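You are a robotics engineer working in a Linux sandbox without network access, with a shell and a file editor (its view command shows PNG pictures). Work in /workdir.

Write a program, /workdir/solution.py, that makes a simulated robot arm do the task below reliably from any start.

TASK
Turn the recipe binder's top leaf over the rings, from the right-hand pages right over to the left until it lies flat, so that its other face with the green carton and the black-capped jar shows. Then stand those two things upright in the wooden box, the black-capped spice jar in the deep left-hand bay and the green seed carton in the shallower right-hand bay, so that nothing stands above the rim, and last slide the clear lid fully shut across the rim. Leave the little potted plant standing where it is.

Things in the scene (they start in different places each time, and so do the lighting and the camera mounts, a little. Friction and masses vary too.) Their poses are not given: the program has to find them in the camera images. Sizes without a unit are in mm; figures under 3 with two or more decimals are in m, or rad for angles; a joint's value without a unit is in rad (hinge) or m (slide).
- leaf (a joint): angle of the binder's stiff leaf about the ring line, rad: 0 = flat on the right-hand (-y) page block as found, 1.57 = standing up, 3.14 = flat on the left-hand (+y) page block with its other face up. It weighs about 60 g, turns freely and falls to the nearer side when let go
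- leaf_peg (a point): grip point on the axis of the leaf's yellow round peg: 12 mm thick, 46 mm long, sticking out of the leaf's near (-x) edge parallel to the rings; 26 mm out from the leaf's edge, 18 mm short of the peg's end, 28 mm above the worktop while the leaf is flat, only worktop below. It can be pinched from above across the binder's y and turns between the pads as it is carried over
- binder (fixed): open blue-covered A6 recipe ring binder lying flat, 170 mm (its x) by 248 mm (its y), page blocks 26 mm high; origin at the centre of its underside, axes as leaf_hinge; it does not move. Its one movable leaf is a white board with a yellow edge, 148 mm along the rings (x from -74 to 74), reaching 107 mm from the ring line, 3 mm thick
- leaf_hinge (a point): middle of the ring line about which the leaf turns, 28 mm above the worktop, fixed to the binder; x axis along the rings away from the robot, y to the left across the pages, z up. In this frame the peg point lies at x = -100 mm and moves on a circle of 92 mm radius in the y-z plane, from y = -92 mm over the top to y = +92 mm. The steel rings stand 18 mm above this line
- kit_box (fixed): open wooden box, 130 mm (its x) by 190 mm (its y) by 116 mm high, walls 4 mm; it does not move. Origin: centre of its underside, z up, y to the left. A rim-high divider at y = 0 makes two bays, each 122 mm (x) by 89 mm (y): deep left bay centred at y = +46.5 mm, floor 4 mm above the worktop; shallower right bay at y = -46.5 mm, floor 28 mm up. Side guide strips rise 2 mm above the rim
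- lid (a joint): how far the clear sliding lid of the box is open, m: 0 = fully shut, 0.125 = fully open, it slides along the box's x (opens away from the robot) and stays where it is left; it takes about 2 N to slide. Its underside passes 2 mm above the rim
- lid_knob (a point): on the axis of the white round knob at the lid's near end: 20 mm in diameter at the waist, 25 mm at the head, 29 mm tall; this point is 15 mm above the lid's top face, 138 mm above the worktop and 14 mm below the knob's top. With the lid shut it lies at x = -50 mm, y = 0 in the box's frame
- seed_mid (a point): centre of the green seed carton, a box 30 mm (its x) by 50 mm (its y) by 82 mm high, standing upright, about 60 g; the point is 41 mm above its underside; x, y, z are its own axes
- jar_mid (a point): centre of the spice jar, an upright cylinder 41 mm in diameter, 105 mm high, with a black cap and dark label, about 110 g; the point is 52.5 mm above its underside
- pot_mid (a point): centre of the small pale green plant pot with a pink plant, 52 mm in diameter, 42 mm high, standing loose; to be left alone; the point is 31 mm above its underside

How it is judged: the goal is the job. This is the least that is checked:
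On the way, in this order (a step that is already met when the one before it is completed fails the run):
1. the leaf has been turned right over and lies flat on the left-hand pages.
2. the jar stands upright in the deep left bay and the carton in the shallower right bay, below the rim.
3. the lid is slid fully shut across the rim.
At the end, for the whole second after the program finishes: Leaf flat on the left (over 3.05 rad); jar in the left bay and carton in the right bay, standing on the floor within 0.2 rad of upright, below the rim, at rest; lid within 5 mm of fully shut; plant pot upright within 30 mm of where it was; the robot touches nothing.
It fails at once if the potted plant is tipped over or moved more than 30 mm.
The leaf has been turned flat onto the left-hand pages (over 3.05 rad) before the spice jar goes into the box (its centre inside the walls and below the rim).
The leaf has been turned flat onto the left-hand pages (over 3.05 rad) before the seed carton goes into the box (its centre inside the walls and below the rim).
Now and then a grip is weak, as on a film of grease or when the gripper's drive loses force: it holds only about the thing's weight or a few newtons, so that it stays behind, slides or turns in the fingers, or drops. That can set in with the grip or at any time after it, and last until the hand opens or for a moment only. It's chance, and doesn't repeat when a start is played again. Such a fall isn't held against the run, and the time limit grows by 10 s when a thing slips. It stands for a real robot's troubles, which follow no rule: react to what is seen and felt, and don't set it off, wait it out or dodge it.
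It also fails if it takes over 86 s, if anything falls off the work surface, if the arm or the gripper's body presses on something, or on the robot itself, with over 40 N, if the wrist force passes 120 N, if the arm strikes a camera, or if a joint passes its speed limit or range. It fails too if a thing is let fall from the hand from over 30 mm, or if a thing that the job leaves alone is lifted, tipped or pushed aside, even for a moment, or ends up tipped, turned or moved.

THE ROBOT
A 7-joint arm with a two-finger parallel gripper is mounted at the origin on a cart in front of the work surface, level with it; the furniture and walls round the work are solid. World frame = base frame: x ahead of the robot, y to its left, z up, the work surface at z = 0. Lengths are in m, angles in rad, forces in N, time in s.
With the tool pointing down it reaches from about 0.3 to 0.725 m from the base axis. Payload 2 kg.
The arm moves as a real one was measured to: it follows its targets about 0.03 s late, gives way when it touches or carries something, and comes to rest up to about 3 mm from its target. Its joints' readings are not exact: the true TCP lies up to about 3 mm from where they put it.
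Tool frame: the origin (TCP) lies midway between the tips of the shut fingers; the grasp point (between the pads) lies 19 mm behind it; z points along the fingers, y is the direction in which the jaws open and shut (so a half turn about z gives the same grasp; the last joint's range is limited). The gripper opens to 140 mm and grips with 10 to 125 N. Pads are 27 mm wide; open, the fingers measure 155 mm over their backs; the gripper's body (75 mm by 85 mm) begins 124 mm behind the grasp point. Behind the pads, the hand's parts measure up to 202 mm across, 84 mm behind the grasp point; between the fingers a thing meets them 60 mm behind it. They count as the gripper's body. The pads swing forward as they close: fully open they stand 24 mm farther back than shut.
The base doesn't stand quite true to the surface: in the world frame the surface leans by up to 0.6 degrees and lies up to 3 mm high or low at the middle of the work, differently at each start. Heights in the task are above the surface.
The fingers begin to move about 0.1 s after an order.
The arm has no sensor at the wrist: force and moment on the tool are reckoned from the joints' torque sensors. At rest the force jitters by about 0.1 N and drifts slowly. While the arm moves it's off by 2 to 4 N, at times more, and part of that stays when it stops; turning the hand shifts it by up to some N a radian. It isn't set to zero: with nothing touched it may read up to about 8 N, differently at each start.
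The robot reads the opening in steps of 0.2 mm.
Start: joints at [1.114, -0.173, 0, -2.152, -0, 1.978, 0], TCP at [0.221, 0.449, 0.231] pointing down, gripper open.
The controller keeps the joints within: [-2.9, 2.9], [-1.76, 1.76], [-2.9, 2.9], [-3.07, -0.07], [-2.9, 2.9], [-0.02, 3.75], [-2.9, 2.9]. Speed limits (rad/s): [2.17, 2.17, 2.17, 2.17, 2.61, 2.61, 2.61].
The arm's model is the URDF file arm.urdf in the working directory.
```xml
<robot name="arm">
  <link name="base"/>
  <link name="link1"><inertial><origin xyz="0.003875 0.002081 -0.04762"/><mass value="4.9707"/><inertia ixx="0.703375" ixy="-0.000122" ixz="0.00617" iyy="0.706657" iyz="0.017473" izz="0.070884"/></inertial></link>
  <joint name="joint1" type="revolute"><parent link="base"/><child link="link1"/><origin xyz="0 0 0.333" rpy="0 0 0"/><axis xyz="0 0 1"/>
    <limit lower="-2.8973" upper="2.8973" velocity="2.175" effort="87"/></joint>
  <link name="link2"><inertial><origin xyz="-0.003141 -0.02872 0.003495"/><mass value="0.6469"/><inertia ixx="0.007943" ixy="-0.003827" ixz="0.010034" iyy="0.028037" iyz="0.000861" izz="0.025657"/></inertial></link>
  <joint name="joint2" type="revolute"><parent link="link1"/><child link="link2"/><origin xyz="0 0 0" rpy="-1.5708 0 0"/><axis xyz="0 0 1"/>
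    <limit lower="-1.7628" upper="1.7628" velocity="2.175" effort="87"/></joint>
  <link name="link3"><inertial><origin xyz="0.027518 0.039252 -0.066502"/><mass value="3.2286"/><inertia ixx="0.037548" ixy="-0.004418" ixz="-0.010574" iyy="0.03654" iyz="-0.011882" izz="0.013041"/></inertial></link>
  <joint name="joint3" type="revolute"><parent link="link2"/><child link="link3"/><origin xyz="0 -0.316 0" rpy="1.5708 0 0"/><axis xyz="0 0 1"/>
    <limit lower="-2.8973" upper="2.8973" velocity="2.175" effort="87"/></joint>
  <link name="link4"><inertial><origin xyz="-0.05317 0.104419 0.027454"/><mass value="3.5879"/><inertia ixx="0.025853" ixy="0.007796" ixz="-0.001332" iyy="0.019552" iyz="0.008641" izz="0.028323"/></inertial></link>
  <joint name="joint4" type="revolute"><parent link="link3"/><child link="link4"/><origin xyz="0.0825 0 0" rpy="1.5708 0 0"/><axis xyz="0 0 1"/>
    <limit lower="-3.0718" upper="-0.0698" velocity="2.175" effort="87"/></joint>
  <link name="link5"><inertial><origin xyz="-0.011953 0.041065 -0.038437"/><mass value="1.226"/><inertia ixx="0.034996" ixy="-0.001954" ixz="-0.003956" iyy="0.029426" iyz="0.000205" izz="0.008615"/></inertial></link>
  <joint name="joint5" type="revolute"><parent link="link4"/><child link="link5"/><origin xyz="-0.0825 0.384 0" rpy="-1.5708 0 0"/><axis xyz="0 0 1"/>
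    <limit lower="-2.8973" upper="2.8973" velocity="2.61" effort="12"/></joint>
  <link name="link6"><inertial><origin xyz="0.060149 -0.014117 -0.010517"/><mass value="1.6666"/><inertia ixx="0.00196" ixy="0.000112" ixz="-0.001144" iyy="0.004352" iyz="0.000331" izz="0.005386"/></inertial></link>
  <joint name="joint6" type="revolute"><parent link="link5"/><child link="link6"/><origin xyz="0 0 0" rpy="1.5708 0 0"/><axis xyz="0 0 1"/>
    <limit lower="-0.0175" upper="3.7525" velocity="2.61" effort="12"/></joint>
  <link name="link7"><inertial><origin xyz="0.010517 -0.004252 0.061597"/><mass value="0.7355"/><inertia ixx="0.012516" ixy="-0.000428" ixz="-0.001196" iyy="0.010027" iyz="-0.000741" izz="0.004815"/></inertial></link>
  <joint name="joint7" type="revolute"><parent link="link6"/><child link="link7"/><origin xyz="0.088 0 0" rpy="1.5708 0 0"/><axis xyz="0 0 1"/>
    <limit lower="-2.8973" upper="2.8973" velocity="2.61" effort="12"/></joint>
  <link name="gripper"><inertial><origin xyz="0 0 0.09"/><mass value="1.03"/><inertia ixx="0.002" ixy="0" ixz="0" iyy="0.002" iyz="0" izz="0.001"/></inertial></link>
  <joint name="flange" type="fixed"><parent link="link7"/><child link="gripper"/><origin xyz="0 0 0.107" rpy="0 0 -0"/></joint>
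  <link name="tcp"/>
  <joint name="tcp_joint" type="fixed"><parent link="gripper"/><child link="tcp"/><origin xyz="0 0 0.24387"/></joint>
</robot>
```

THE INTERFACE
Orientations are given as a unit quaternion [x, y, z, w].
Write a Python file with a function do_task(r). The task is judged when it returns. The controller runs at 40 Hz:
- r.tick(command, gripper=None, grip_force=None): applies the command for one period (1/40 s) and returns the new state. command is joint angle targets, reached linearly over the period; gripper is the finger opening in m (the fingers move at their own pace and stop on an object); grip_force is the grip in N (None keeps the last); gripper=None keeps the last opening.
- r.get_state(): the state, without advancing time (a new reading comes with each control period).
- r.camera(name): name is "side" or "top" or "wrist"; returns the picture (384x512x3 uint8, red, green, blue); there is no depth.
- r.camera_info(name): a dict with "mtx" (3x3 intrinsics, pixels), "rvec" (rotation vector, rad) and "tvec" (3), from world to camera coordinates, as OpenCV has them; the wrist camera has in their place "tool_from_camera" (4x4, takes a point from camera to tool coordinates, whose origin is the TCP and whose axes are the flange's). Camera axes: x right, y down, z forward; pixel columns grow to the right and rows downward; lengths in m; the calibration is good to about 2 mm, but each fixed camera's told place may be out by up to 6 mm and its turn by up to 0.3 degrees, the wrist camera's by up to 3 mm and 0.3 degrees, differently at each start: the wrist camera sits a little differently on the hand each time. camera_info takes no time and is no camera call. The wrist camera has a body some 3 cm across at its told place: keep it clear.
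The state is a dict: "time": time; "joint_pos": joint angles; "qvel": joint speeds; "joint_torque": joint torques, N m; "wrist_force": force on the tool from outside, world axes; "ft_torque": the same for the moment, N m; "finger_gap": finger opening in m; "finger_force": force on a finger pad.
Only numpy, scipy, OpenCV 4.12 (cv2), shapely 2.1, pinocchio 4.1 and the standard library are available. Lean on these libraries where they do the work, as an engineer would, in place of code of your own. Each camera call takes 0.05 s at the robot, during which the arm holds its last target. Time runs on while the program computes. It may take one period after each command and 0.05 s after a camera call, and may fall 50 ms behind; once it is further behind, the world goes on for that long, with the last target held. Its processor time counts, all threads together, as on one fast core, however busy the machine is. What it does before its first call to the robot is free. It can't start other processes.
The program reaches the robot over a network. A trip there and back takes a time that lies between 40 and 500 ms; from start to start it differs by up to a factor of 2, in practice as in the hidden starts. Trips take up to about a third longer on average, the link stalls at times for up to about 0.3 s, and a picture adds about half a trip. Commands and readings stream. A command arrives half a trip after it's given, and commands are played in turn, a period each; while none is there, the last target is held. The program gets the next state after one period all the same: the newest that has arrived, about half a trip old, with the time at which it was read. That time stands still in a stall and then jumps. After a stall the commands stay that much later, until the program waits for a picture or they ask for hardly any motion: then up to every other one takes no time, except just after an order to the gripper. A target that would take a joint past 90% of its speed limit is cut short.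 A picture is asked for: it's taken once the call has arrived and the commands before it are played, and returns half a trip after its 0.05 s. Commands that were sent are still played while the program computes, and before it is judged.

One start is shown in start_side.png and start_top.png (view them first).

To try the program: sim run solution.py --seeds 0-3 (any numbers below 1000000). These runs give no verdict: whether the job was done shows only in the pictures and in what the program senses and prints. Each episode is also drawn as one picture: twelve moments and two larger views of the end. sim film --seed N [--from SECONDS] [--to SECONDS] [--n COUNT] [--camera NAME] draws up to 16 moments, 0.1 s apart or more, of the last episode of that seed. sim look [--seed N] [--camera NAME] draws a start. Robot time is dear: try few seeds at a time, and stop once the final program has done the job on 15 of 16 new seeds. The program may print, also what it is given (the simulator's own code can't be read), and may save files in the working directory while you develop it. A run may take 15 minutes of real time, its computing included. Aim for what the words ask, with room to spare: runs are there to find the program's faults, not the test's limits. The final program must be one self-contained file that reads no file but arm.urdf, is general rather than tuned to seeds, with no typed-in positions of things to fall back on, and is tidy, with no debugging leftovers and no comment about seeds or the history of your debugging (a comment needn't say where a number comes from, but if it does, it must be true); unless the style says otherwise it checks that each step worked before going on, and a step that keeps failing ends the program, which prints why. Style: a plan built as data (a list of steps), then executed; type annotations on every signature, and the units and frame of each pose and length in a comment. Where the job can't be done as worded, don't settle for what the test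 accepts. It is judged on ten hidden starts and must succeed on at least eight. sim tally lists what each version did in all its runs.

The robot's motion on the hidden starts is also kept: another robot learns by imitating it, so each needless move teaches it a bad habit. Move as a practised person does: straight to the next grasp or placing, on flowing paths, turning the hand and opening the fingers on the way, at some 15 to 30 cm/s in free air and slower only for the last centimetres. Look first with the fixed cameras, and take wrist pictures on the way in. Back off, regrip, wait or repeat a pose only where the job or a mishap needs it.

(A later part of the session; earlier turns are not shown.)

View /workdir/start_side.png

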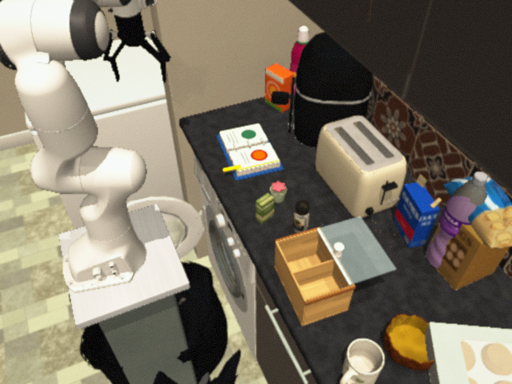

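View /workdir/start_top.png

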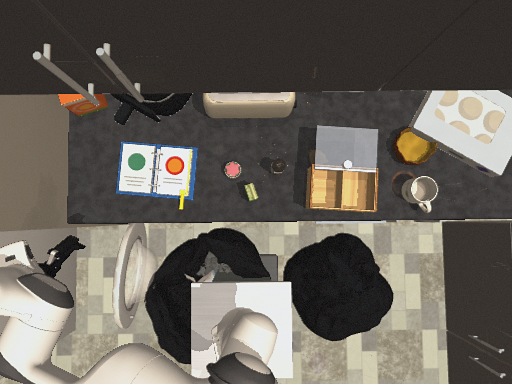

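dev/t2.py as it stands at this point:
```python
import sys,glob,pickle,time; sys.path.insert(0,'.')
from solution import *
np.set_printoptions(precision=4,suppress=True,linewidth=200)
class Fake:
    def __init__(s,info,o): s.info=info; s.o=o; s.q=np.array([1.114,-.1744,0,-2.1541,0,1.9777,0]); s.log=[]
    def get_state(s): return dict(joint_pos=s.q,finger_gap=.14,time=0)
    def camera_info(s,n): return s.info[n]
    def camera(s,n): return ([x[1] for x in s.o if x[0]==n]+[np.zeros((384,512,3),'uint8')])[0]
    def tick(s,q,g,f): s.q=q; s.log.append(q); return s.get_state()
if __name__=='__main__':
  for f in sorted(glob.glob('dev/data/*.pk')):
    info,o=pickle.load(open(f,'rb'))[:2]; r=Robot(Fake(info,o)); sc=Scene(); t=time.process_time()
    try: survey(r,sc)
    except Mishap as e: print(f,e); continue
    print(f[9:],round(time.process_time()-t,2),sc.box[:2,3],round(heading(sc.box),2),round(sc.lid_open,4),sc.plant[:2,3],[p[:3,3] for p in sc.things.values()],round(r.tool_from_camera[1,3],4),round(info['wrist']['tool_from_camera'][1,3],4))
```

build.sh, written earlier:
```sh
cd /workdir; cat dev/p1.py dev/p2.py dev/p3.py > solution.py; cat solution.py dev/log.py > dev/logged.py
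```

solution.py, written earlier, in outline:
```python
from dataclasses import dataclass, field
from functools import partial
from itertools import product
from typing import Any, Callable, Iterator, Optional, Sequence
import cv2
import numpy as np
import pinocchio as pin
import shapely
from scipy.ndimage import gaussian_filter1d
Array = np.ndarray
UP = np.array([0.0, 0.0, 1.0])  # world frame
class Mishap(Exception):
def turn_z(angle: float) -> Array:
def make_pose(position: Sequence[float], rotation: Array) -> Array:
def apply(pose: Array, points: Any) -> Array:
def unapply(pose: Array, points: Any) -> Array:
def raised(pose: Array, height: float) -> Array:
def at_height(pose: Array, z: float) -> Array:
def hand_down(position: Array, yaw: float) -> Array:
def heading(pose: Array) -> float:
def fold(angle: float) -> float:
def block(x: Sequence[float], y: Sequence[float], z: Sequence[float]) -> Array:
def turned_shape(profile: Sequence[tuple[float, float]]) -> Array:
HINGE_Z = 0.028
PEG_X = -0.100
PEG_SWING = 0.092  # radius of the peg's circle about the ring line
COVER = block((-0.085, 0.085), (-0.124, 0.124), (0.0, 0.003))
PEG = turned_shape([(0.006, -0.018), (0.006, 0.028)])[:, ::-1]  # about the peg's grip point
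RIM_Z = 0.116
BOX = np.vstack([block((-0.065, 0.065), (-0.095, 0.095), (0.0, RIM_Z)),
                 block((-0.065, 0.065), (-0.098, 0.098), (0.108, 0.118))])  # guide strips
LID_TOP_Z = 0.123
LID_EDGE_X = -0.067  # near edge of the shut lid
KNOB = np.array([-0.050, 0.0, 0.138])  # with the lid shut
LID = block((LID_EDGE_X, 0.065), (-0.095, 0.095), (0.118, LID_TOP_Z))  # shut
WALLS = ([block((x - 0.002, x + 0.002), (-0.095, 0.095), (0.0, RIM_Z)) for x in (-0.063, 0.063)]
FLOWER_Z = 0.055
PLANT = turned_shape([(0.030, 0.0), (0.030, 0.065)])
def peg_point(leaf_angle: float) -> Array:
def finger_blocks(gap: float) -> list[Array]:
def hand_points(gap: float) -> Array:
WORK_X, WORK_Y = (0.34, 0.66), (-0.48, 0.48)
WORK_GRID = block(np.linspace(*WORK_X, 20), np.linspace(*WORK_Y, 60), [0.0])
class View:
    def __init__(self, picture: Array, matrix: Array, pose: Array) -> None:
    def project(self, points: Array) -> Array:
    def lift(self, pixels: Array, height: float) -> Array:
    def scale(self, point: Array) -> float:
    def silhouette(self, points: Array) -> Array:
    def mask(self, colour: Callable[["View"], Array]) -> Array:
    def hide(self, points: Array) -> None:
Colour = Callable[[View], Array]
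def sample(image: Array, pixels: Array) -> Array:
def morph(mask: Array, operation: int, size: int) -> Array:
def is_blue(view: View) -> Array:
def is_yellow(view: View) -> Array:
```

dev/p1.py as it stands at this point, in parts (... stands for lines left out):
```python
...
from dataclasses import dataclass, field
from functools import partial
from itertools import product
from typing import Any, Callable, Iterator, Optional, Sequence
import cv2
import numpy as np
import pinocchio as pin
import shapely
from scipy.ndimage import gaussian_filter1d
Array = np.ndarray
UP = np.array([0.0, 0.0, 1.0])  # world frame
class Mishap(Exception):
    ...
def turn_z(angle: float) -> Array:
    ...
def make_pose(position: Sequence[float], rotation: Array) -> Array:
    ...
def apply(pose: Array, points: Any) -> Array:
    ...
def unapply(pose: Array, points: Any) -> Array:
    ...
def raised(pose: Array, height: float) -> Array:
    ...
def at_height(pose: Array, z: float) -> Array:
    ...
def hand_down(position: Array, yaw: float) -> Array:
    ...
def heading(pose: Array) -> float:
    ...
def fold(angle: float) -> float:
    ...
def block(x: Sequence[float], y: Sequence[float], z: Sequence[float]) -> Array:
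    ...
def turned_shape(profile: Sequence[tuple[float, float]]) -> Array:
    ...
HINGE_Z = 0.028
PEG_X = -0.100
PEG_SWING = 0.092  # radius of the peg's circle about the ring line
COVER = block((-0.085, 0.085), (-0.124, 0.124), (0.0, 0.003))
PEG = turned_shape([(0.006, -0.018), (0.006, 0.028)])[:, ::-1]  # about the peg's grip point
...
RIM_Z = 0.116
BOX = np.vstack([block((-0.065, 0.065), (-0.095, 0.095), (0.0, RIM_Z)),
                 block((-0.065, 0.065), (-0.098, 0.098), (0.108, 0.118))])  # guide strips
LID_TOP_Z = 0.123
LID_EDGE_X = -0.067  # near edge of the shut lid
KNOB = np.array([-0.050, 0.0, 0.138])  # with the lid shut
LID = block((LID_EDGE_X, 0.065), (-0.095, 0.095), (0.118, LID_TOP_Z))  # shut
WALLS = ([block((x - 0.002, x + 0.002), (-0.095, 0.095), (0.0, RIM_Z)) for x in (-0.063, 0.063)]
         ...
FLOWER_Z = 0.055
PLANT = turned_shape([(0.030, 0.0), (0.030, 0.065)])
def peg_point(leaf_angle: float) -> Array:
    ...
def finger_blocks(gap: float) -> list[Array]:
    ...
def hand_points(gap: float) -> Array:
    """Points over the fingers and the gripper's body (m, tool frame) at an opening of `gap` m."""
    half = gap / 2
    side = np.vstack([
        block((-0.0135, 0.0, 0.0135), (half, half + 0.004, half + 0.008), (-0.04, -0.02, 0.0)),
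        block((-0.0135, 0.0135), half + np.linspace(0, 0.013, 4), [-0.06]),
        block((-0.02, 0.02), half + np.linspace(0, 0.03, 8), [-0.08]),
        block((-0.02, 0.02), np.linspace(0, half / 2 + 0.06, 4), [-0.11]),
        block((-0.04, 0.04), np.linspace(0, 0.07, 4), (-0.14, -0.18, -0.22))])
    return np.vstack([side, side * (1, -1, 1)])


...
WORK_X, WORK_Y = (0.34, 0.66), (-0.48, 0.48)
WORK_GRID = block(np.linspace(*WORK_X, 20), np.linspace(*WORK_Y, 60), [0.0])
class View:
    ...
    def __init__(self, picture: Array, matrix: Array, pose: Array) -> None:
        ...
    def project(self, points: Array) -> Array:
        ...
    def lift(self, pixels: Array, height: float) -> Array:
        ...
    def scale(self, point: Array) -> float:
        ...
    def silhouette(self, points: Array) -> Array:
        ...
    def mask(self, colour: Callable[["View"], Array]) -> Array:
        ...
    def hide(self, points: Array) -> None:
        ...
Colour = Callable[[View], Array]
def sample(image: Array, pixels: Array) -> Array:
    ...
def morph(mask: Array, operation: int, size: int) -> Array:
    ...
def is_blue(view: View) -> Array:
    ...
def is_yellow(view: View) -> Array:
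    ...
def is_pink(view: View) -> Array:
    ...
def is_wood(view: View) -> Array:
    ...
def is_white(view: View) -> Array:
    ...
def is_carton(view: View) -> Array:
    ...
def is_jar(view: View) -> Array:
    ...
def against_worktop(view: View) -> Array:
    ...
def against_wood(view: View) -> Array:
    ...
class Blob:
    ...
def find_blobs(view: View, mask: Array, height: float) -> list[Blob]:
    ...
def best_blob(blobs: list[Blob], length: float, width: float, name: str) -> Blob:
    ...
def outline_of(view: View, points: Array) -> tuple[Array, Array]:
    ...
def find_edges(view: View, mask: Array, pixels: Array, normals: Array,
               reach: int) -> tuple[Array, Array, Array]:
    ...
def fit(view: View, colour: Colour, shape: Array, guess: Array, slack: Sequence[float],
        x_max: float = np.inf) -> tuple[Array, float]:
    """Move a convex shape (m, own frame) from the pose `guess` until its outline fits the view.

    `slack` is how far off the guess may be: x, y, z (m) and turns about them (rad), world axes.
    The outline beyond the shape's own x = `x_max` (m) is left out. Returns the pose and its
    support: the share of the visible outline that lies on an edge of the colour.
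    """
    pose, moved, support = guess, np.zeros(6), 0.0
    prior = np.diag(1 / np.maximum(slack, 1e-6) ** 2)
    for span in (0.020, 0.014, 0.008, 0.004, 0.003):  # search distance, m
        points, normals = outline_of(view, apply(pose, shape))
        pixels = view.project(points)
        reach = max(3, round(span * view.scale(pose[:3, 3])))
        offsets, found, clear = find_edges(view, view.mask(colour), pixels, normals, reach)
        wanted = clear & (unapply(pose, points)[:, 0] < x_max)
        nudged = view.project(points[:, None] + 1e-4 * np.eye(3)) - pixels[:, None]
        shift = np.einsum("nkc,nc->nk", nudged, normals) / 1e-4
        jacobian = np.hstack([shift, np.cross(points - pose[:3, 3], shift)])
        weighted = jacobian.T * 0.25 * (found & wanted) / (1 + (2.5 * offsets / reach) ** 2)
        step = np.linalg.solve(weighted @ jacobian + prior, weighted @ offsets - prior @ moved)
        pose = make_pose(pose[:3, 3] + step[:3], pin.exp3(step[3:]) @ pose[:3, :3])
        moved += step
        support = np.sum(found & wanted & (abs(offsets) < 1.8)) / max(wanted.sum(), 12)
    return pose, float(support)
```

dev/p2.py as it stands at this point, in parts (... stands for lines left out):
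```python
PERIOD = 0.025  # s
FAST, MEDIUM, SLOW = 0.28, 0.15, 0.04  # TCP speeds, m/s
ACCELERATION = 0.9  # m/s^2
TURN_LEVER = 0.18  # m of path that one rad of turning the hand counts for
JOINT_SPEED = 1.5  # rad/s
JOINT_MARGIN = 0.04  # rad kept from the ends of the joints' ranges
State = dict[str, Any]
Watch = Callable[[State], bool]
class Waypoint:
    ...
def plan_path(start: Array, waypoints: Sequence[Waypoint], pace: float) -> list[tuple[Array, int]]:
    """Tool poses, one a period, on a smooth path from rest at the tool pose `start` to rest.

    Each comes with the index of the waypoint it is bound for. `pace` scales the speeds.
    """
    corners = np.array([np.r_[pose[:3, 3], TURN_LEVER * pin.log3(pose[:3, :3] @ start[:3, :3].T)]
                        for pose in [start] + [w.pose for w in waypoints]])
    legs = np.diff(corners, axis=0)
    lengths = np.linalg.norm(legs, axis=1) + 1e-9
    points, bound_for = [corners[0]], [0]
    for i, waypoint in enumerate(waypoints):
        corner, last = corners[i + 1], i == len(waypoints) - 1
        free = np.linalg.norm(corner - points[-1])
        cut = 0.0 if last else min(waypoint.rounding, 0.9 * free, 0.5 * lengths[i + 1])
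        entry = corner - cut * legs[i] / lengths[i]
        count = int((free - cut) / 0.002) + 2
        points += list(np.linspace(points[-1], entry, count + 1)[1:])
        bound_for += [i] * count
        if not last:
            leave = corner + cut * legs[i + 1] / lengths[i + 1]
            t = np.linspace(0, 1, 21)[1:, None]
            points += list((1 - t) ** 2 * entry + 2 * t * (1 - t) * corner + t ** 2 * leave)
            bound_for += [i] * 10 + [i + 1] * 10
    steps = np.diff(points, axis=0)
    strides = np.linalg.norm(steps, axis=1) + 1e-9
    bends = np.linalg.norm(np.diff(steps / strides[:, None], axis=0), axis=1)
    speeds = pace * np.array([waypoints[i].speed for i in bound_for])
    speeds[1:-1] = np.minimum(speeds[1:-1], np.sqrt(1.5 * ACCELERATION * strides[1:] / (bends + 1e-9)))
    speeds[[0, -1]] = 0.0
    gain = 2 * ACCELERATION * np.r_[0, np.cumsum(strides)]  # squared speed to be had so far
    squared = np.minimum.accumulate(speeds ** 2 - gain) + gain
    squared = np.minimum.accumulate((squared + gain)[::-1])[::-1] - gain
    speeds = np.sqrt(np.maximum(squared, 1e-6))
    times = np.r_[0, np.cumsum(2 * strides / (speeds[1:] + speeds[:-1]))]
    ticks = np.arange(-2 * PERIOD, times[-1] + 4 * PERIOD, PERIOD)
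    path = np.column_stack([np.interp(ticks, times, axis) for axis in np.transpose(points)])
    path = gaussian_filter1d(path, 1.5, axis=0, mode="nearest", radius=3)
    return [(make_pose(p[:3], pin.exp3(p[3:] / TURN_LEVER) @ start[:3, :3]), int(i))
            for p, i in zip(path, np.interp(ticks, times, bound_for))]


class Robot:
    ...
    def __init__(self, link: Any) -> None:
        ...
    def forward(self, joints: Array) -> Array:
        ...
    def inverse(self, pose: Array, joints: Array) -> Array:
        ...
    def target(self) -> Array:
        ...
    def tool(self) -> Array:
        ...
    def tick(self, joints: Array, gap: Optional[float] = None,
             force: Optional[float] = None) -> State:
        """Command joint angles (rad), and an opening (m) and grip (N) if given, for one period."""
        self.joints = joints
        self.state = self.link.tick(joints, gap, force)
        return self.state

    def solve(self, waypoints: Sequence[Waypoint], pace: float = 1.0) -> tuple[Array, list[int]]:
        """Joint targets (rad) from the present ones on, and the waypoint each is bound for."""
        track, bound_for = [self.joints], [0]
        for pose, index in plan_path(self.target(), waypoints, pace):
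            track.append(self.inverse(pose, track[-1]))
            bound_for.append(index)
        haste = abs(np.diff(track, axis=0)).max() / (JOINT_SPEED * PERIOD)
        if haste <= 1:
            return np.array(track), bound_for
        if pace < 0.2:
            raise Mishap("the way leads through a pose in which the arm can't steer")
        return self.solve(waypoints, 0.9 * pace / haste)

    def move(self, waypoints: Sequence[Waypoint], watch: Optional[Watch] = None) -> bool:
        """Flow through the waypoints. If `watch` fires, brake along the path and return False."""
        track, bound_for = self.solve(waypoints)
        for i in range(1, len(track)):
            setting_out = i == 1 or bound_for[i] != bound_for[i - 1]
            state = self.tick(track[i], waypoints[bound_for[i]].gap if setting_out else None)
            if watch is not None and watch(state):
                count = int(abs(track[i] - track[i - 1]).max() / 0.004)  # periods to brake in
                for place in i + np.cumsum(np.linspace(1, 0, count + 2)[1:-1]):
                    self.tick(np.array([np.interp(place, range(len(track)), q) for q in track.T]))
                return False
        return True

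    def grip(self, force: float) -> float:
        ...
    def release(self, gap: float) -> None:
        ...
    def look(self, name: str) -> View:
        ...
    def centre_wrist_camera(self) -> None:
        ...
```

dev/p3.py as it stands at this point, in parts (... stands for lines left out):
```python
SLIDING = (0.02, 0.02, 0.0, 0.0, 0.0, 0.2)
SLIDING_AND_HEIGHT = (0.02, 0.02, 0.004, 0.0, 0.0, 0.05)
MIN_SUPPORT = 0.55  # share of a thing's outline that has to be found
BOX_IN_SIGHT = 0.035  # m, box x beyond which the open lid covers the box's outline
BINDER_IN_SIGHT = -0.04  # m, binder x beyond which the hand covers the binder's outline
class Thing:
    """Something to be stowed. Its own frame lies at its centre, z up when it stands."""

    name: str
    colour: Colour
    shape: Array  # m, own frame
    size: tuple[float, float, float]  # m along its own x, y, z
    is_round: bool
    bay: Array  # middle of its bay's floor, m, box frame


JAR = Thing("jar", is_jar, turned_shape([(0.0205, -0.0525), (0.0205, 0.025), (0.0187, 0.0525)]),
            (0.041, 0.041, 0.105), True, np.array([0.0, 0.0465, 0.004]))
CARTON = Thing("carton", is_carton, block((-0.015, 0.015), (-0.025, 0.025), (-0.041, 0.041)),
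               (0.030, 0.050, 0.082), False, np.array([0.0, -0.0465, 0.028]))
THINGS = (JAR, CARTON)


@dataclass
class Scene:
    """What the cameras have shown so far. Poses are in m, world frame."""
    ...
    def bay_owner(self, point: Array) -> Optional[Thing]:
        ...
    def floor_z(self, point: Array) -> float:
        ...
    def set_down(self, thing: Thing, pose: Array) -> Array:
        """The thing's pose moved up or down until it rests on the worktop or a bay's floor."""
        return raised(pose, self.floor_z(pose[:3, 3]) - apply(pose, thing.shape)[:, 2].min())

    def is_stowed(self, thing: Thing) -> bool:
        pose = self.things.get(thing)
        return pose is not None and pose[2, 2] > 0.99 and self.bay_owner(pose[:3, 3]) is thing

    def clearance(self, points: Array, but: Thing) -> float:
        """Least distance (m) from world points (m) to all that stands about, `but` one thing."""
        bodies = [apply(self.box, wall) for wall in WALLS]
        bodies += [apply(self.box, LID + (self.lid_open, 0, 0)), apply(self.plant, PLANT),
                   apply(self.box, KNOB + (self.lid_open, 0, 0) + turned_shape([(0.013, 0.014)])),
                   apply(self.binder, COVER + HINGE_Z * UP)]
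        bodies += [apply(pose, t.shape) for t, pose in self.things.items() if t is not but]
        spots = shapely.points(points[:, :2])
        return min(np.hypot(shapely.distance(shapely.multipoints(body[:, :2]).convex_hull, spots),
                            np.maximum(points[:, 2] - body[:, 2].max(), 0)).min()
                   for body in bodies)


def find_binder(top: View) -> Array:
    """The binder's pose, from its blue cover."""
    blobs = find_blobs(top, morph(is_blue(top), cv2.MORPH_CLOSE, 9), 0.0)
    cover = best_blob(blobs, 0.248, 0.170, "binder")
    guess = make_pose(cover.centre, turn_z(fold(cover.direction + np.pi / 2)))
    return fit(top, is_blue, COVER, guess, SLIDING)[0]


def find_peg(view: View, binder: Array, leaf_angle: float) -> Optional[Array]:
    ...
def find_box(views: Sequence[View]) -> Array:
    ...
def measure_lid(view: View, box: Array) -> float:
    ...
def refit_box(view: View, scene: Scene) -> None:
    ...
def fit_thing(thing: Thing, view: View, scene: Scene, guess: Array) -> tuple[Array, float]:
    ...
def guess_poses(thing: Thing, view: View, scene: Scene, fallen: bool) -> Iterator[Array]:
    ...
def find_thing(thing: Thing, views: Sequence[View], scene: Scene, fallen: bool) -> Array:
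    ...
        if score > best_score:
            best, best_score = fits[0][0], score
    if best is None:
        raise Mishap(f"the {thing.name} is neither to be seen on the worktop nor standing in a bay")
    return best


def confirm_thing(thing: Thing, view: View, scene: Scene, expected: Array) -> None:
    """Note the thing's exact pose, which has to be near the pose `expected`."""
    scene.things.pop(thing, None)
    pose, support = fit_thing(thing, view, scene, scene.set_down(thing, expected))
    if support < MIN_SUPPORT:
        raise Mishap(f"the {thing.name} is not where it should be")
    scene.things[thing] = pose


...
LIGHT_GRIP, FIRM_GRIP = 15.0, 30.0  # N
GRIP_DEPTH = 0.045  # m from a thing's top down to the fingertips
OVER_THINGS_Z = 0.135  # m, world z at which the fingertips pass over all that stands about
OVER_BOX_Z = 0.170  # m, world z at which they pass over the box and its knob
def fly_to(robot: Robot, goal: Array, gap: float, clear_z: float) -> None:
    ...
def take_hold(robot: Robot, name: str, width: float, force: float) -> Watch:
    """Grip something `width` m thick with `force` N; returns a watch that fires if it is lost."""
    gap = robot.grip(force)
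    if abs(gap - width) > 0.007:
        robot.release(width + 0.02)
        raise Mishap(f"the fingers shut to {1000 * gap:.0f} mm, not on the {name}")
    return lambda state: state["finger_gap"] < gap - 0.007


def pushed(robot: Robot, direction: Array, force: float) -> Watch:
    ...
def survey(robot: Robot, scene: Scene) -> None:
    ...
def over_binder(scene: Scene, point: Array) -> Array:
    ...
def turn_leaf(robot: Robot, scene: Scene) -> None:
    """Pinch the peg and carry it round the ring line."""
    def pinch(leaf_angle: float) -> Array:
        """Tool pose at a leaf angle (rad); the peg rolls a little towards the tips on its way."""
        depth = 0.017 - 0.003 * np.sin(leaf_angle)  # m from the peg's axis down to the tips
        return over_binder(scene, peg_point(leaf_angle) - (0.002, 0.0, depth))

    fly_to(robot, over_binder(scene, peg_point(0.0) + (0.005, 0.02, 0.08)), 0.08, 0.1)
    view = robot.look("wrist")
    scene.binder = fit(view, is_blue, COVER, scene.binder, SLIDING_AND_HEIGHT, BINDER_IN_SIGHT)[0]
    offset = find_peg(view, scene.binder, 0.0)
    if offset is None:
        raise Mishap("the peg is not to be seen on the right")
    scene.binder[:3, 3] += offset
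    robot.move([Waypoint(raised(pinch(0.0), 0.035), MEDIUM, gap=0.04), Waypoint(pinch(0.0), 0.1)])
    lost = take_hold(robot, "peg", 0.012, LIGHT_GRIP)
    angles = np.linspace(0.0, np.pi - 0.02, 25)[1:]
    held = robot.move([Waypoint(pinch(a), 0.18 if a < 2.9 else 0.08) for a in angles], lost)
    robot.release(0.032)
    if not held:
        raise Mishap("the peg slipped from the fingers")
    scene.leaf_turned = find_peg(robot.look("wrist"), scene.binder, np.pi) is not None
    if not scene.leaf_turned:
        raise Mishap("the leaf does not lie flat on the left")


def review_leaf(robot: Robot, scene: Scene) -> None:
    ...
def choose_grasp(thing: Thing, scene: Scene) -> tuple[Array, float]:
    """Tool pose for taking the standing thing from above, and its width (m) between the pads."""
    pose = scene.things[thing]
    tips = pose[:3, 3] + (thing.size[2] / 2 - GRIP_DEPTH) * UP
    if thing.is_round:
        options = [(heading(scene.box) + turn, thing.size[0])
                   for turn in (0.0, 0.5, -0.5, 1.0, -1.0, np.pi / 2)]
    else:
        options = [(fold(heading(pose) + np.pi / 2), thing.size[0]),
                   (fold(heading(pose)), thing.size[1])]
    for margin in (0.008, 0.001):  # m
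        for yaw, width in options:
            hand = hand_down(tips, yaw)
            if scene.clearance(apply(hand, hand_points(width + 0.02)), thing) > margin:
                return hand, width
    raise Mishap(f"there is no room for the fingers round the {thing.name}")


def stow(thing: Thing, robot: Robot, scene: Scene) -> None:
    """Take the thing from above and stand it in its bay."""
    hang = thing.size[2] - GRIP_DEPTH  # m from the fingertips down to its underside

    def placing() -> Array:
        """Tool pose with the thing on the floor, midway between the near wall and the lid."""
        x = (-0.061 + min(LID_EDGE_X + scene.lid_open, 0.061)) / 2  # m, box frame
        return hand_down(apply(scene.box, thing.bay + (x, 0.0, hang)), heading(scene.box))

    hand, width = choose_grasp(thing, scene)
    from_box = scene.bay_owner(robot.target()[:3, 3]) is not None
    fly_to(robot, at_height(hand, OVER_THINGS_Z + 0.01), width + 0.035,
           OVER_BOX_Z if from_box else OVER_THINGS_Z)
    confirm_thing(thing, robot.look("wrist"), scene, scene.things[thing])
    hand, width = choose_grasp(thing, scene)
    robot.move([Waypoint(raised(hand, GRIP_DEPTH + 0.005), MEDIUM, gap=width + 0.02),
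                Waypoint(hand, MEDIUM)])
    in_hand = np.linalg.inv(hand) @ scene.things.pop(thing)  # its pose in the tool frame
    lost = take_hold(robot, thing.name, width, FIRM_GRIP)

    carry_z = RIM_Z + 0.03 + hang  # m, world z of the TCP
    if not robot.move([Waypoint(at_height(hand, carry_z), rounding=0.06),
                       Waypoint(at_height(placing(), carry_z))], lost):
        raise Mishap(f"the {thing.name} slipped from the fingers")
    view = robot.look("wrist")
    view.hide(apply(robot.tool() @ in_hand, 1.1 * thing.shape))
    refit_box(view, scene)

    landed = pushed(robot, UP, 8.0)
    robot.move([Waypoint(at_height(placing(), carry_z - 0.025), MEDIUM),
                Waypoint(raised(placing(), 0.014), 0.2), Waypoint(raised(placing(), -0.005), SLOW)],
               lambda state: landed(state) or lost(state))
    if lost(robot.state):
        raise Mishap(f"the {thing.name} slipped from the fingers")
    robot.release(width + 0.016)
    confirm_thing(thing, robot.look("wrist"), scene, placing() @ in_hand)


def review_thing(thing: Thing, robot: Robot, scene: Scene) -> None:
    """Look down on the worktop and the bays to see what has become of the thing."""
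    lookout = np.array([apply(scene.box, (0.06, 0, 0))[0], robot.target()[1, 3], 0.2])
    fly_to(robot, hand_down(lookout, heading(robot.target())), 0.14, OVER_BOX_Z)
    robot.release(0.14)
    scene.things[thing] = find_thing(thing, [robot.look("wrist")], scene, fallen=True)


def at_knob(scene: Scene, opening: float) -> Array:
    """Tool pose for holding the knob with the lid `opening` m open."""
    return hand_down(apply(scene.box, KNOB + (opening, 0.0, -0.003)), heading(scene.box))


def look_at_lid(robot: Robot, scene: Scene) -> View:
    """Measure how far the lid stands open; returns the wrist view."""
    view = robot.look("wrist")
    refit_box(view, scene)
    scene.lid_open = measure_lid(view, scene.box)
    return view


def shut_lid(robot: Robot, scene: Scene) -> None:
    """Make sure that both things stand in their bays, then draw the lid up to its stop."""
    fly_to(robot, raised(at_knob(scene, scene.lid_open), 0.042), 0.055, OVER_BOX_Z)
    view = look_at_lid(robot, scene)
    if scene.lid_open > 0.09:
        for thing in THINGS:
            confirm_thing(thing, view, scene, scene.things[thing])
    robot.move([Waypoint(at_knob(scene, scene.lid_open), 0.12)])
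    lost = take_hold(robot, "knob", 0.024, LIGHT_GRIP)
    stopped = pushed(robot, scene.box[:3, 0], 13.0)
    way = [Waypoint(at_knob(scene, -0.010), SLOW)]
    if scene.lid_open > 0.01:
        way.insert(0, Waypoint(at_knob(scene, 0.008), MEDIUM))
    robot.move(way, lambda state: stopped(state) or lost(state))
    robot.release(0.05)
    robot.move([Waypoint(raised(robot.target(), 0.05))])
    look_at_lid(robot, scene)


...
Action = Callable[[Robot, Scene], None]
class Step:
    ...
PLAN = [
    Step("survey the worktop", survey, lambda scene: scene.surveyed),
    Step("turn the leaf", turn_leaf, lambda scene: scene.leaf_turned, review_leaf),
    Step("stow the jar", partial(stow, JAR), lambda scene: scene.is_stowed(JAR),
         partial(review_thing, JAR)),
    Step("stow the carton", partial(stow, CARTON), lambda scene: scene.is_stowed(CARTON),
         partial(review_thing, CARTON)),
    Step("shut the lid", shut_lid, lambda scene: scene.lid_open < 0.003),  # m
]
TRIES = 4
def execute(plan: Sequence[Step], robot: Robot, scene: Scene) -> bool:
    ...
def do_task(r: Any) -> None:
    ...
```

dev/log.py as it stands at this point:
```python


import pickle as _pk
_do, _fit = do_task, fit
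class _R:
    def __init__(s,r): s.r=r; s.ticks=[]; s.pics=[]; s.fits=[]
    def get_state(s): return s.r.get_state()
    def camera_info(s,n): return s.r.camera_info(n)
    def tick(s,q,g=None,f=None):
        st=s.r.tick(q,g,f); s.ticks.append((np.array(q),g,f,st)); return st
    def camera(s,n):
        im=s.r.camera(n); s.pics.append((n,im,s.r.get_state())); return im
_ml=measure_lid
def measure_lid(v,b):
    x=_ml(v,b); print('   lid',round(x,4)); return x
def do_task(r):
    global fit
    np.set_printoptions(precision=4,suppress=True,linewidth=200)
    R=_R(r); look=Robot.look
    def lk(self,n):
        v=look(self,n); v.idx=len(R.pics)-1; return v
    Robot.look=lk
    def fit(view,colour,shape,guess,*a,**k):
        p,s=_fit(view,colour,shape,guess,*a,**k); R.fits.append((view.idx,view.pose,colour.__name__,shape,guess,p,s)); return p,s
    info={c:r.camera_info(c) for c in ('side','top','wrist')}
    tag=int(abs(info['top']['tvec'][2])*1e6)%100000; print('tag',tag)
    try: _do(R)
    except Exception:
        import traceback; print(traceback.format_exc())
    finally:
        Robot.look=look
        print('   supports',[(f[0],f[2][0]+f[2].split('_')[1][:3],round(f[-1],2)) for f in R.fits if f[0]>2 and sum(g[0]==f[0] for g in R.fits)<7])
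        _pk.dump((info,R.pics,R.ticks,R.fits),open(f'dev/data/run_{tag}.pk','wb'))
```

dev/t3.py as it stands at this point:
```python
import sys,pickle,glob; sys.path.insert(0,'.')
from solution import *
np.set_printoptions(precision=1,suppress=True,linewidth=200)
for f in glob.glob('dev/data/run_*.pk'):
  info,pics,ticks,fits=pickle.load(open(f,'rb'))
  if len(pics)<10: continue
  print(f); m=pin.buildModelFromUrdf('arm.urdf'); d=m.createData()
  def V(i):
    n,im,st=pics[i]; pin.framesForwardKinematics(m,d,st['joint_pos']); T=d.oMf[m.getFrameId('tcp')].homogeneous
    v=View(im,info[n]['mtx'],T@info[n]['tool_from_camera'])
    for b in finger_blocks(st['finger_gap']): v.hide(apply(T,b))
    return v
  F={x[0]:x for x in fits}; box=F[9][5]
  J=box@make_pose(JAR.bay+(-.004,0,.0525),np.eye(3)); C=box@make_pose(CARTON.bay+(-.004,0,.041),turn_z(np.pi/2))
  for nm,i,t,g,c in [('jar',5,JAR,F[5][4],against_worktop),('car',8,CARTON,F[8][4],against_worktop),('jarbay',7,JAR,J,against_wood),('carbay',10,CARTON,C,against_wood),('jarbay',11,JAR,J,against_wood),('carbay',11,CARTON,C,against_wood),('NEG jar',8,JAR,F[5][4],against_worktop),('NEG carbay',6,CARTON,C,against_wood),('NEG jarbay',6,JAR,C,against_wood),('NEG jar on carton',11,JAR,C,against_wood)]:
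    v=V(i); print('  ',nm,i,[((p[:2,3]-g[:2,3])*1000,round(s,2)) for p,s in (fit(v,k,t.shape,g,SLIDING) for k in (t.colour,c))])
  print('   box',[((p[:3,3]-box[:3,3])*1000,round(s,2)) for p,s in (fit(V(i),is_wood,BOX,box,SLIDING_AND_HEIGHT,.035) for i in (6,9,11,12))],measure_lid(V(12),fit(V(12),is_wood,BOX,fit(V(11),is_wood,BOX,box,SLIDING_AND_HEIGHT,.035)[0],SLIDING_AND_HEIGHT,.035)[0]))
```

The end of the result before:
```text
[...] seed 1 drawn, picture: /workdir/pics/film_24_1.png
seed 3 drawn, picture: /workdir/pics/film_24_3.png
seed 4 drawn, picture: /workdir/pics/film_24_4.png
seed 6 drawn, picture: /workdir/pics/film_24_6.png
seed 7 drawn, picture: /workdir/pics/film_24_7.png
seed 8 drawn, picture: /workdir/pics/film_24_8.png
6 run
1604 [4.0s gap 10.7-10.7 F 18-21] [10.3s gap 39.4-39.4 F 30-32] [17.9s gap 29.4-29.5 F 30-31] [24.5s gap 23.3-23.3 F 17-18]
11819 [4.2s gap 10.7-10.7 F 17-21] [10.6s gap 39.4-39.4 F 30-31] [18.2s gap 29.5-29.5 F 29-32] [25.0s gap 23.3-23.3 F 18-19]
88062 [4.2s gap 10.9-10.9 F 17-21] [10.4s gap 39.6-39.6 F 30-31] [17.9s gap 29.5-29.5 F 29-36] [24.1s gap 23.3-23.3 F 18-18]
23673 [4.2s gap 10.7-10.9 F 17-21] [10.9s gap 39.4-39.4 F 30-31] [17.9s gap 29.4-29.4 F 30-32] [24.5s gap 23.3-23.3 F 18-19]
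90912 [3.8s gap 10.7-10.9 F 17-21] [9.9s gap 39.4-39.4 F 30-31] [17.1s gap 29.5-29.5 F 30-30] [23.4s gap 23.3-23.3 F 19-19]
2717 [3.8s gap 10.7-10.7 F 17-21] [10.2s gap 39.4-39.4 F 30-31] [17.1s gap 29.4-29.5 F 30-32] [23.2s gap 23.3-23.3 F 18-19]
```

```bash
cd /workdir; python3 - <<'E'
s=open('dev/p1.py').read()
s=s.replace('''        reach = max(3, round(span * view.scale(pose[:3, 3])))
''','''        scale = view.scale(points.mean(axis=0))
        reach = max(3, round(span * scale))
''').replace('''        support = np.sum(found & wanted & (abs(offsets) < 1.8)) / max(wanted.sum(), 12)
''','''        close = abs(offsets) < max(1.8, 0.0017 * scale)  # pixels
        support = np.sum(found & wanted & close) / max(wanted.sum(), 12)
''')
s=s.replace('''"""Points over the fingers and the gripper's body (m, tool frame) at an opening of `gap` m."""''','''"""Points over the fingers, body, camera and wrist (m, tool frame), opened to `gap` m."""''')
s=s.replace('''np.linspace(0, 0.07, 4), (-0.14, -0.18, -0.22))])''','''np.linspace(0, 0.07, 4), (-0.14, -0.18)),
        block((-0.09, 0.0, 0.09), (0.0, 0.045, 0.09), (-0.21, -0.26, -0.31, -0.36, -0.42))])''')
open('dev/p1.py','w').write(s)

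s=open('dev/p2.py').read()
s=s.replace('''    def solve(self, waypoints: Sequence[Waypoint], pace: float = 1.0) -> tuple[Array, list[int]]:
        """Joint targets (rad) from the present ones on, and the waypoint each is bound for."""
        track, bound_for = [self.joints], [0]
        for pose, index in plan_path(self.target(), waypoints, pace):''','''    def solve(self, start: Array, waypoints: Sequence[Waypoint],
              pace: float = 1.0) -> tuple[Array, list[int]]:
        """Joint targets (rad) from the angles `start` on, and the waypoint each is bound for."""
        track, bound_for = [start], [0]
        for pose, index in plan_path(self.forward(start), waypoints, pace):''')
s=s.replace("self.solve(waypoints, 0.9","self.solve(start, waypoints, 0.9").replace("= self.solve(waypoints)","= self.solve(self.joints, waypoints)")
s=s.replace('''    speeds[1:-1] = np.minimum(speeds[1:-1], np.sqrt(1.5 * ACCELERATION * strides[1:] / (bends + 1e-9)))
''','''    radii = strides[1:] / (bends + 1e-9)
    speeds[1:-1] = np.minimum(speeds[1:-1], np.sqrt(1.5 * ACCELERATION * radii))
''')
open('dev/p2.py','w').write(s)

s=open('dev/p3.py').read()
s=s.replace("    bay: Array  # middle","    dark_z: float  # m, own z at which its side is darker than at -z; tells its ends apart\n    bay: Array  # middle")
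s=s.replace("True, np.array","True, 0.040, np.array").replace("False, np.array","False, 0.015, np.array")
s=s.replace('''    def clearance(self, points: Array, but: Thing) -> float:
        """Least distance (m) from world points (m) to all that stands about, `but` one thing."""''','''    def clearance(self, points: Array, but: Thing) -> Array:
        """Distance (m) from each world point (m) to all that stands about, `but` one thing."""''')
a=s.index("        return min(np.hypot"); b=s.index("\n\ndef find_binder")
s=s[:a]+'''        beside = [shapely.distance(shapely.multipoints(b[:, :2]).convex_hull, spots) for b in bodies]
        above = [np.maximum(points[:, 2] - b[:, 2].max(), 0) for b in bodies]
        return np.hypot(beside, above).min(axis=0)
'''+s[b:]
s=s.replace("hand_points(width + 0.02)), thing) > margin","hand_points(width + 0.02)), thing).min() > margin")
s=s.replace('''def confirm_thing(''','''def tell_ends(thing: Thing, view: View, pose: Array) -> Array:
    """The lying thing's pose, turned end for end if its markings call for that."""
    axis, across = pose[:3, 2], np.cross(UP, pose[:3, 2])
    face = at_height(pose, apply(pose, thing.shape)[:, 2].max())[:3, 3]
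    patch = block(thing.dark_z + np.linspace(-0.004, 0.004, 5), np.linspace(-0.01, 0.01, 9), [0.0])
    top, bottom = (sample(view.value, view.project(face + patch @ [end, across, UP])).mean()
                   for end in (axis, -axis))
    return pose if top < bottom else make_pose(pose[:3, 3], turn_z(np.pi) @ pose[:3, :3])


def confirm_thing(''')
s=s.replace('''    gap = robot.grip(force)
''','''    gap = robot.grip(force)
    if abs(gap - width) <= 0.007 and robot.state["finger_force"] < 0.4 * force:
        print(f"The grip on the {name} feels weak: gripping again.")
        robot.release(width + 0.012)
        gap = robot.grip(force)
''')
a=s.index('''    view.hide(apply(robot.tool() @ in_hand'''); b=s.index("    if lost(robot.state)")
s=s[:a]+'''    carried = robot.tool() @ in_hand
    seen, support = fit(view, against_wood, thing.shape, carried, (0.003, 0.003, 0.02, 0, 0, 0))
    has_slid = support < 0.3 or seen[2, 3] < carried[2, 3] - 0.012
    view.hide(apply(carried, 1.1 * thing.shape))
    refit_box(view, scene)

    landed = pushed(robot, UP, 8.0)
    touch = Waypoint(raised(placing(), -0.006), SLOW)
    way = [Waypoint(at_height(placing(), carry_z - 0.025), MEDIUM),
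           Waypoint(raised(placing(), GRIP_DEPTH if has_slid else 0.012), 0.2), touch]
    robot.move(way, lambda state: landed(state) or lost(state))
    if robot.target()[2, 3] > placing()[2, 3] + 0.008 and not lost(robot.state):
        robot.move([touch], lambda state: landed(state) or lost(state))  # it may only have brushed
'''+s[b:]
a=s.index('def review_thing'); b=s.index('def at_knob')
s=s[:a]+'''def handlings(thing: Thing, scene: Scene) -> Iterator[tuple[Array, Array, float]]:
    """Ways to handle a lying thing: tool poses to take it and to put it down, and its width (m).

    First come those that stand it up, by taking it with the hand leaning over its top end and
    swinging through a quarter turn. Then come those that only lay it where there is room for that.
    """
    pose = scene.things[thing]
    centre, axis = pose[:3, 3], pose[:3, 2]
    across = np.cross(UP, axis)
    width = float(np.ptp(apply(pose, thing.shape) @ across))
    outline = hand_points(width + 0.02)
    spots = block(np.arange(WORK_X[0] + 0.07, WORK_X[1] - 0.1, 0.035),
                  centre[1] + np.arange(-0.21, 0.22, 0.035), [0.0])
    spots = spots[(spots[:, 1] > scene.box[1, 3]) & (spots[:, 1] < scene.binder[1, 3])]
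    room = scene.clearance(spots, thing) - 0.1 * np.linalg.norm(spots - centre, axis=1)
    spots = spots[np.argsort(-room)[:3]]
    for lean, side in product((0.75, 0.5, 0.0), (1, -1)):  # rad from upright; which pad goes where
        forward = -np.cos(lean) * UP - np.sin(lean) * axis
        take = make_pose(centre + 0.005 * axis,
                         np.column_stack([np.cross(side * across, forward), side * across, forward]))
        take = at_height(take, scene.floor_z(centre) + 0.007 + 0.0135 * np.sin(lean))
        if scene.clearance(apply(take, outline), thing).min() < 0.002:
            continue
        swing = pin.exp3(-np.pi / 2 * across) if lean else np.eye(3)
        bearings = (-1.6, -1.0, 1.0, 1.6) if lean else (1.6, 2.1)  # for `axis`, rad about world z
        turns = [turn_z(bearing - np.arctan2(axis[1], axis[0])) for bearing in bearings]
        for turn, spot in product(sorted(turns, key=np.trace, reverse=True), spots):
            goal = scene.set_down(thing, make_pose(spot, turn @ swing @ pose[:3, :3]))
            put = goal @ np.linalg.inv(pose) @ take
            if all(wrist_is_safe(hand) for hand in (take, put)):
                points = np.vstack([apply(put, outline), apply(goal, thing.shape)])
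                if scene.clearance(points, thing).min() > 0.012:
                    yield take, put, width


def wrist_is_safe(hand: Array) -> bool:
    """Whether a tool pose keeps the wrist off the wall cupboards, the worktop and the base."""
    x, y, z = apply(hand, (0.0, 0.0, -0.35))  # m, world frame
    return x < 0.57 and z > 0.18 and np.hypot(x, y) > 0.3


def lookout(scene: Scene, y: float) -> Array:
    """Tool pose at world y = `y` (m) from which the wrist camera sees the bays and the worktop."""
    return hand_down(np.array([scene.box[0, 3] + 0.07, y, 0.2]), heading(scene.box))


def right_thing(thing: Thing, robot: Robot, scene: Scene) -> None:
    """Stand a lying thing up or, failing that, lay it where it can be stood up."""
    for take, put, width in handlings(thing, scene):
        backed_off = put @ make_pose((0.0, 0.0, -0.06), np.eye(3))
        fetch = [Waypoint(at_height(take, OVER_THINGS_Z), gap=width + 0.02), Waypoint(take, MEDIUM)]
        carry = [Waypoint(at_height(take, OVER_BOX_Z)), Waypoint(at_height(put, OVER_BOX_Z)),
                 Waypoint(raised(put, 0.012), MEDIUM), Waypoint(raised(put, -0.002), SLOW)]
        leave = [Waypoint(backed_off, MEDIUM, 0.02), Waypoint(at_height(backed_off, OVER_BOX_Z)),
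                 Waypoint(lookout(scene, put[1, 3]), gap=0.14)]
        try:
            track = robot.joints[None]
            for way in (fetch, carry, leave):
                track = np.vstack([track, robot.solve(track[-1], way)[0]])
        except Mishap:
            continue
        if not all(wrist_is_safe(robot.forward(joints)) for joints in track[::4]):
            continue
        del scene.things[thing]
        robot.move(fetch)
        if not robot.move(carry, take_hold(robot, thing.name, width, FIRM_GRIP)):
            raise Mishap(f"the {thing.name} slipped from the fingers")
        robot.release(width + 0.02)
        robot.move(leave)
        return
    raise Mishap(f"the {thing.name} has fallen over where the hand can't take it")


def review_thing(thing: Thing, robot: Robot, scene: Scene) -> None:
    """See what has become of the thing, and stand it up if it has fallen over."""
    y = robot.target()[1, 3]
    fly_to(robot, lookout(scene, y), thing.size[0] + 0.016, OVER_BOX_Z)
    robot.release(0.14)
    for last_look in (False, False, True):
        view = robot.look("wrist")
        scene.things[thing] = find_thing(thing, [view], scene, fallen=True)
        if scene.things[thing][2, 2] > 0.99:
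            return
        if not last_look:
            scene.things[thing] = tell_ends(thing, view, scene.things[thing])
            right_thing(thing, robot, scene)
    raise Mishap(f"the {thing.name} won't stand up")


'''+s[b:]
a=s.index('def look_at_lid'); b=s.index('def shut_lid'); s=s[:a]+s[b:]
s=s.replace('''    view = look_at_lid(robot, scene)
    if scene.lid_open > 0.09:
''','''    view = robot.look("wrist")
    if scene.lid_open > 0.095:
        refit_box(view, scene)
''').replace('''scene.things[thing])
    robot.move([Waypoint(at_knob''','''scene.things[thing])
    scene.lid_open = measure_lid(view, scene.box)
    robot.move([Waypoint(at_knob''').replace("    look_at_lid(robot, scene)\n",'    scene.lid_open = measure_lid(robot.look("wrist"), scene.box)\n')
open('dev/p3.py','w').write(s)

s=open('dev/log.py').read()
s=s.replace('''        st=s.r.tick(q,g,f); s.ticks''','''        if g==0: s.n=getattr(s,'n',0)+1; s.k=0; s.on=True
        elif g is not None: s.on=False
        G=g
        if getattr(s,'on',False) and s.n in INJECT:
            s.k+=1; at,dur,extra=INJECT[s.n]
            if s.k==at: G=s.r.get_state()['finger_gap']+extra; print('   INJECT',s.n,s.r.get_state()['time'])
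            if s.k==at+dur: G=0.0
        st=s.r.tick(q,G,f); s.ticks''').replace("import pickle as _pk","import pickle as _pk\nINJECT={}")
open('dev/log.py','w').write(s)
E
sh dev/build.sh
cat > dev/inj.sh <<'E'
cd /workdir; (cat dev/logged.py; echo "INJECT=$2") > dev/inj.py; sim run dev/inj.py --seeds $1 | grep -v -e printed -e '^1 run'
E
cat > dev/t4.py <<'E'
import sys,glob,pickle,time; sys.path.insert(0,'.'); sys.path.insert(0,'dev')
import solution as S
from t2 import *
for f in glob.glob('dev/data/run_*.pk'):
  info,pics,ticks,fits=pickle.load(open(f,'rb'))
  if len(pics)<13: continue
  r=Robot(Fake(info,pics))
  def V(i):
    n,im,st=pics[i]; T=r.forward(st['joint_pos']); v=View(im,info[n]['mtx'],T@info[n]['tool_from_camera'])
    for b in finger_blocks(st['finger_gap']): v.hide(apply(T,b))
    return v,T
  box=fit(V(11)[0],is_wood,BOX,[x for x in fits if x[2]=='is_wood' and x[0]==9][0][5],SLIDING_AND_HEIGHT,.035)[0]
  o=[]
  for i,t in((6,JAR),(9,CARTON)):
    v,T=V(i); c=make_pose(T[:3,3]+(.045-t.size[2]/2)*UP,turn_z(heading(T)+np.pi/2)); p,s=fit(v,against_wood,t.shape,c,(.003,.003,.02,0,0,0)); o+=[round(p[2,3]-c[2,3],4),round(s,2)]
  k=[i for i,x in enumerate(ticks) if x[1]==0][-1]; F=np.array([x[3]['wrist_force'][0] for x in ticks[k:]])
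  print(f,round(measure_lid(V(12)[0],box),4),np.array(o),'stop force',round(F.max()-F[0],1))
# feasibility of righting, kinematics only
rng=np.random.default_rng(0); S.take_hold=lambda *a:None; Robot.release=lambda s,g:None
files=glob.glob('dev/data/snap*'); res=[]
for n in range(40):
    info,o=pickle.load(open(files[n%len(files)],'rb')); r=Robot(Fake(info,o)); sc=Scene(); survey(r,sc); t=THINGS[n%2]
    if t is CARTON: del sc.things[JAR]
    while True:
        p=sc.set_down(t,make_pose([rng.uniform(.39,.54),rng.uniform(-.22,.05),0],turn_z(rng.uniform(-3.2,3.2))@pin.exp3(np.array([0,np.pi/2,0]))@turn_z(rng.integers(2)*np.pi/2)))
        if sc.clearance(apply(p,t.shape),t).min()>.002: break
    sc.things[t]=p; r.move([Waypoint(lookout(sc,p[1,3]))]); out=[]
    H=handlings
    def h(a,b):
        global last
        for x in H(a,b): last=x; yield x
    S.handlings=h; p0=p
    for k in range(2):
        t0=time.process_time(); n0=len(r.link.log)
        try: right_thing(t,r,sc)
        except Mishap: out.append(('none',round(time.process_time()-t0,1))); break
        p=last[1]@np.linalg.inv(last[0])@p; sc.things[t]=p; out.append(('up' if p[2,2]>.99 else 'laid',round(time.process_time()-t0,1),(len(r.link.log)-n0)/40))
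        if p[2,2]>.99: break
    print(t.name,p0[:2,3],p0[:2,2],round(sc.clearance(apply(p0,t.shape),t).min(),3),out)
E
python3 dev/t4.py
```

```text
dev/data/run_1604.pk 0.0003 [ 0.0036  0.55   -0.0243  0.58  ] stop force 14.2
dev/data/run_94576.pk 0.0003 [ 0.0069  0.51   -0.0168  0.64  ] stop force 8.4
dev/data/run_90912.pk -0.0002 [ 0.003   0.53   -0.0186  0.64  ] stop force 16.0
dev/data/run_88062.pk 0.0007 [ 0.0014  0.55   -0.0215  0.65  ] stop force 13.8
dev/data/run_23673.pk 0.0007 [-0.0044  0.57   -0.0236  0.63  ] stop force 12.2
dev/data/run_2717.pk 0.0006 [-0.0414  0.42   -0.0272  0.65  ] stop force 14.2
dev/data/run_11819.pk 0.0 [-0.0417  0.4    -0.0163  0.65  ] stop force 14.9
dev/data/run_16866.pk -0.0001 [-0.0051  0.57   -0.0229  0.65  ] stop force 14.3
dev/data/run_10926.pk 0.0007 [-0.0369  0.69   -0.0228  0.64  ] stop force 8.0
jar [ 0.4855 -0.1472] [-0.9793 -0.2024] 0.011 [('none', 0.0)]
carton [0.512  0.0264] [0.776  0.6307] 0.018 [('laid', 0.1, 8.125), ('up', 0.3, 10.15)]
jar [0.3904 0.0115] [-0.9878 -0.1559] 0.03 [('none', 0.0)]
carton [ 0.435  -0.1059] [-0.9925 -0.1225] 0.032 [('laid', 0.1, 6.475), ('up', 0.6, 10.825)]
jar [ 0.4365 -0.0888] [-0.7968  0.6043] 0.002 [('none', 0.0)]
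carton [ 0.4437 -0.0657] [ 0.4176 -0.9086] 0.004 [('laid', 0.3, 9.475), ('up', 0.2, 8.925)]
jar [ 0.4791 -0.1288] [ 0.7689 -0.6393] 0.025 [('laid', 0.3, 7.975), ('up', 0.4, 10.475)]
carton [ 0.4241 -0.0517] [-0.8873 -0.4612] 0.042 [('up', 0.2, 12.1)]
jar [ 0.3988 -0.1292] [-0.619  -0.7854] 0.018 [('laid', 0.1, 7.825), ('up', 0.1, 8.625)]
carton [ 0.4576 -0.005 ] [-0.1525 -0.9883] 0.041 [('up', 0.2, 8.95)]
jar [0.4844 0.0303] [ 0.9281 -0.3724] 0.043 [('laid', 0.4, 8.0), ('up', 0.2, 9.15)]
carton [ 0.465  -0.1052] [0.7184 0.6957] 0.048 [('laid', 0.1, 8.175), ('up', 0.3, 10.225)]
jar [0.5393 0.0362] [ 0.9675 -0.2529] 0.057 [('laid', 0.3, 7.425), ('up', 0.3, 9.175)]
carton [ 0.4522 -0.0217] [0.2177 0.976 ] 0.002 [('none', 0.0)]
jar [ 0.4072 -0.0232] [-0.9187  0.395 ] 0.037 [('laid', 0.1, 6.275), ('up', 0.1, 8.85)]
carton [ 0.5336 -0.1798] [-0.9932  0.1165] 0.024 [('none', 0.0)]
jar [0.5235 0.002 ] [ 0.9918 -0.1277] 0.025 [('laid', 0.2, 7.2), ('up', 0.3, 9.3)]
carton [0.5103 0.0294] [ 0.074  -0.9973] 0.043 [('up', 0.4, 10.4)]
jar [ 0.4708 -0.1005] [-0.9275  0.3738] 0.013 [('laid', 0.1, 6.475), ('laid', 0.3, 6.65)]
carton [ 0.4998 -0.0541] [-0.9924 -0.1228] 0.017 [('none', 0.0)]
jar [ 0.4   -0.127] [ 0.9021 -0.4314] 0.063 [('laid', 0.2, 7.525), ('up', 0.4, 10.45)]
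carton [ 0.4743 -0.1501] [-0.0824 -0.9966] 0.05 [('laid', 0.1, 8.65), ('up', 0.2, 10.875)]
jar [ 0.5232 -0.159 ] [-0.7393 -0.6734] 0.007 [('none', 0.0)]
carton [ 0.4741 -0.1421] [ 0.8486 -0.529 ] 0.009 [('none', 0.0)]
jar [0.484 0.039] [ 0.6706 -0.7418] 0.051 [('laid', 0.4, 8.55), ('up', 0.1, 9.15)]
carton [ 0.4729 -0.0596] [-0.6117  0.7911] 0.042 [('up', 0.2, 11.4)]
jar [0.451  0.0257] [-0.9765 -0.2155] 0.003 [('none', 0.0)]
carton [ 0.5134 -0.1078] [-0.5141  0.8577] 0.039 [('up', 0.3, 11.65)]
jar [ 0.4311 -0.0303] [-0.955   0.2967] 0.015 [('laid', 0.1, 6.275), ('up', 0.2, 8.85)]
carton [ 0.4545 -0.088 ] [-0.9957  0.0921] 0.075 [('laid', 0.1, 6.25), ('up', 0.2, 10.225)]
jar [ 0.5119 -0.0397] [-0.9785  0.2063] 0.002 [('none', 0.0)]
carton [0.5022 0.0124] [-0.0474 -0.9989] 0.035 [('up', 0.4, 10.325)]
jar [0.4033 0.0451] [0.8974 0.4412] 0.034 [('up', 0.3, 10.675)]
carton [ 0.391  -0.0114] [-0.9967  0.0806] 0.076 [('laid', 0.1, 6.725), ('up', 0.2, 8.975)]
jar [ 0.438  -0.1694] [0.4499 0.8931] 0.02 [('up', 0.4, 11.7)]
carton [ 0.4193 -0.064 ] [0.7935 0.6086] 0.055 [('up', 0.4, 12.2)]
jar [ 0.4008 -0.085 ] [0.0086 1.    ] 0.063 [('up', 0.1, 8.725)]
carton [ 0.4166 -0.1152] [-0.9414 -0.3374] 0.016 [('laid', 0.1, 7.225), ('up', 0.2, 9.075)]
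jar [ 0.4032 -0.1133] [-0.731   0.6824] 0.014 [('none', 0.0)]
carton [0.4608 0.0264] [-0.1307  0.9914] 0.022 [('none', 0.0)]
```

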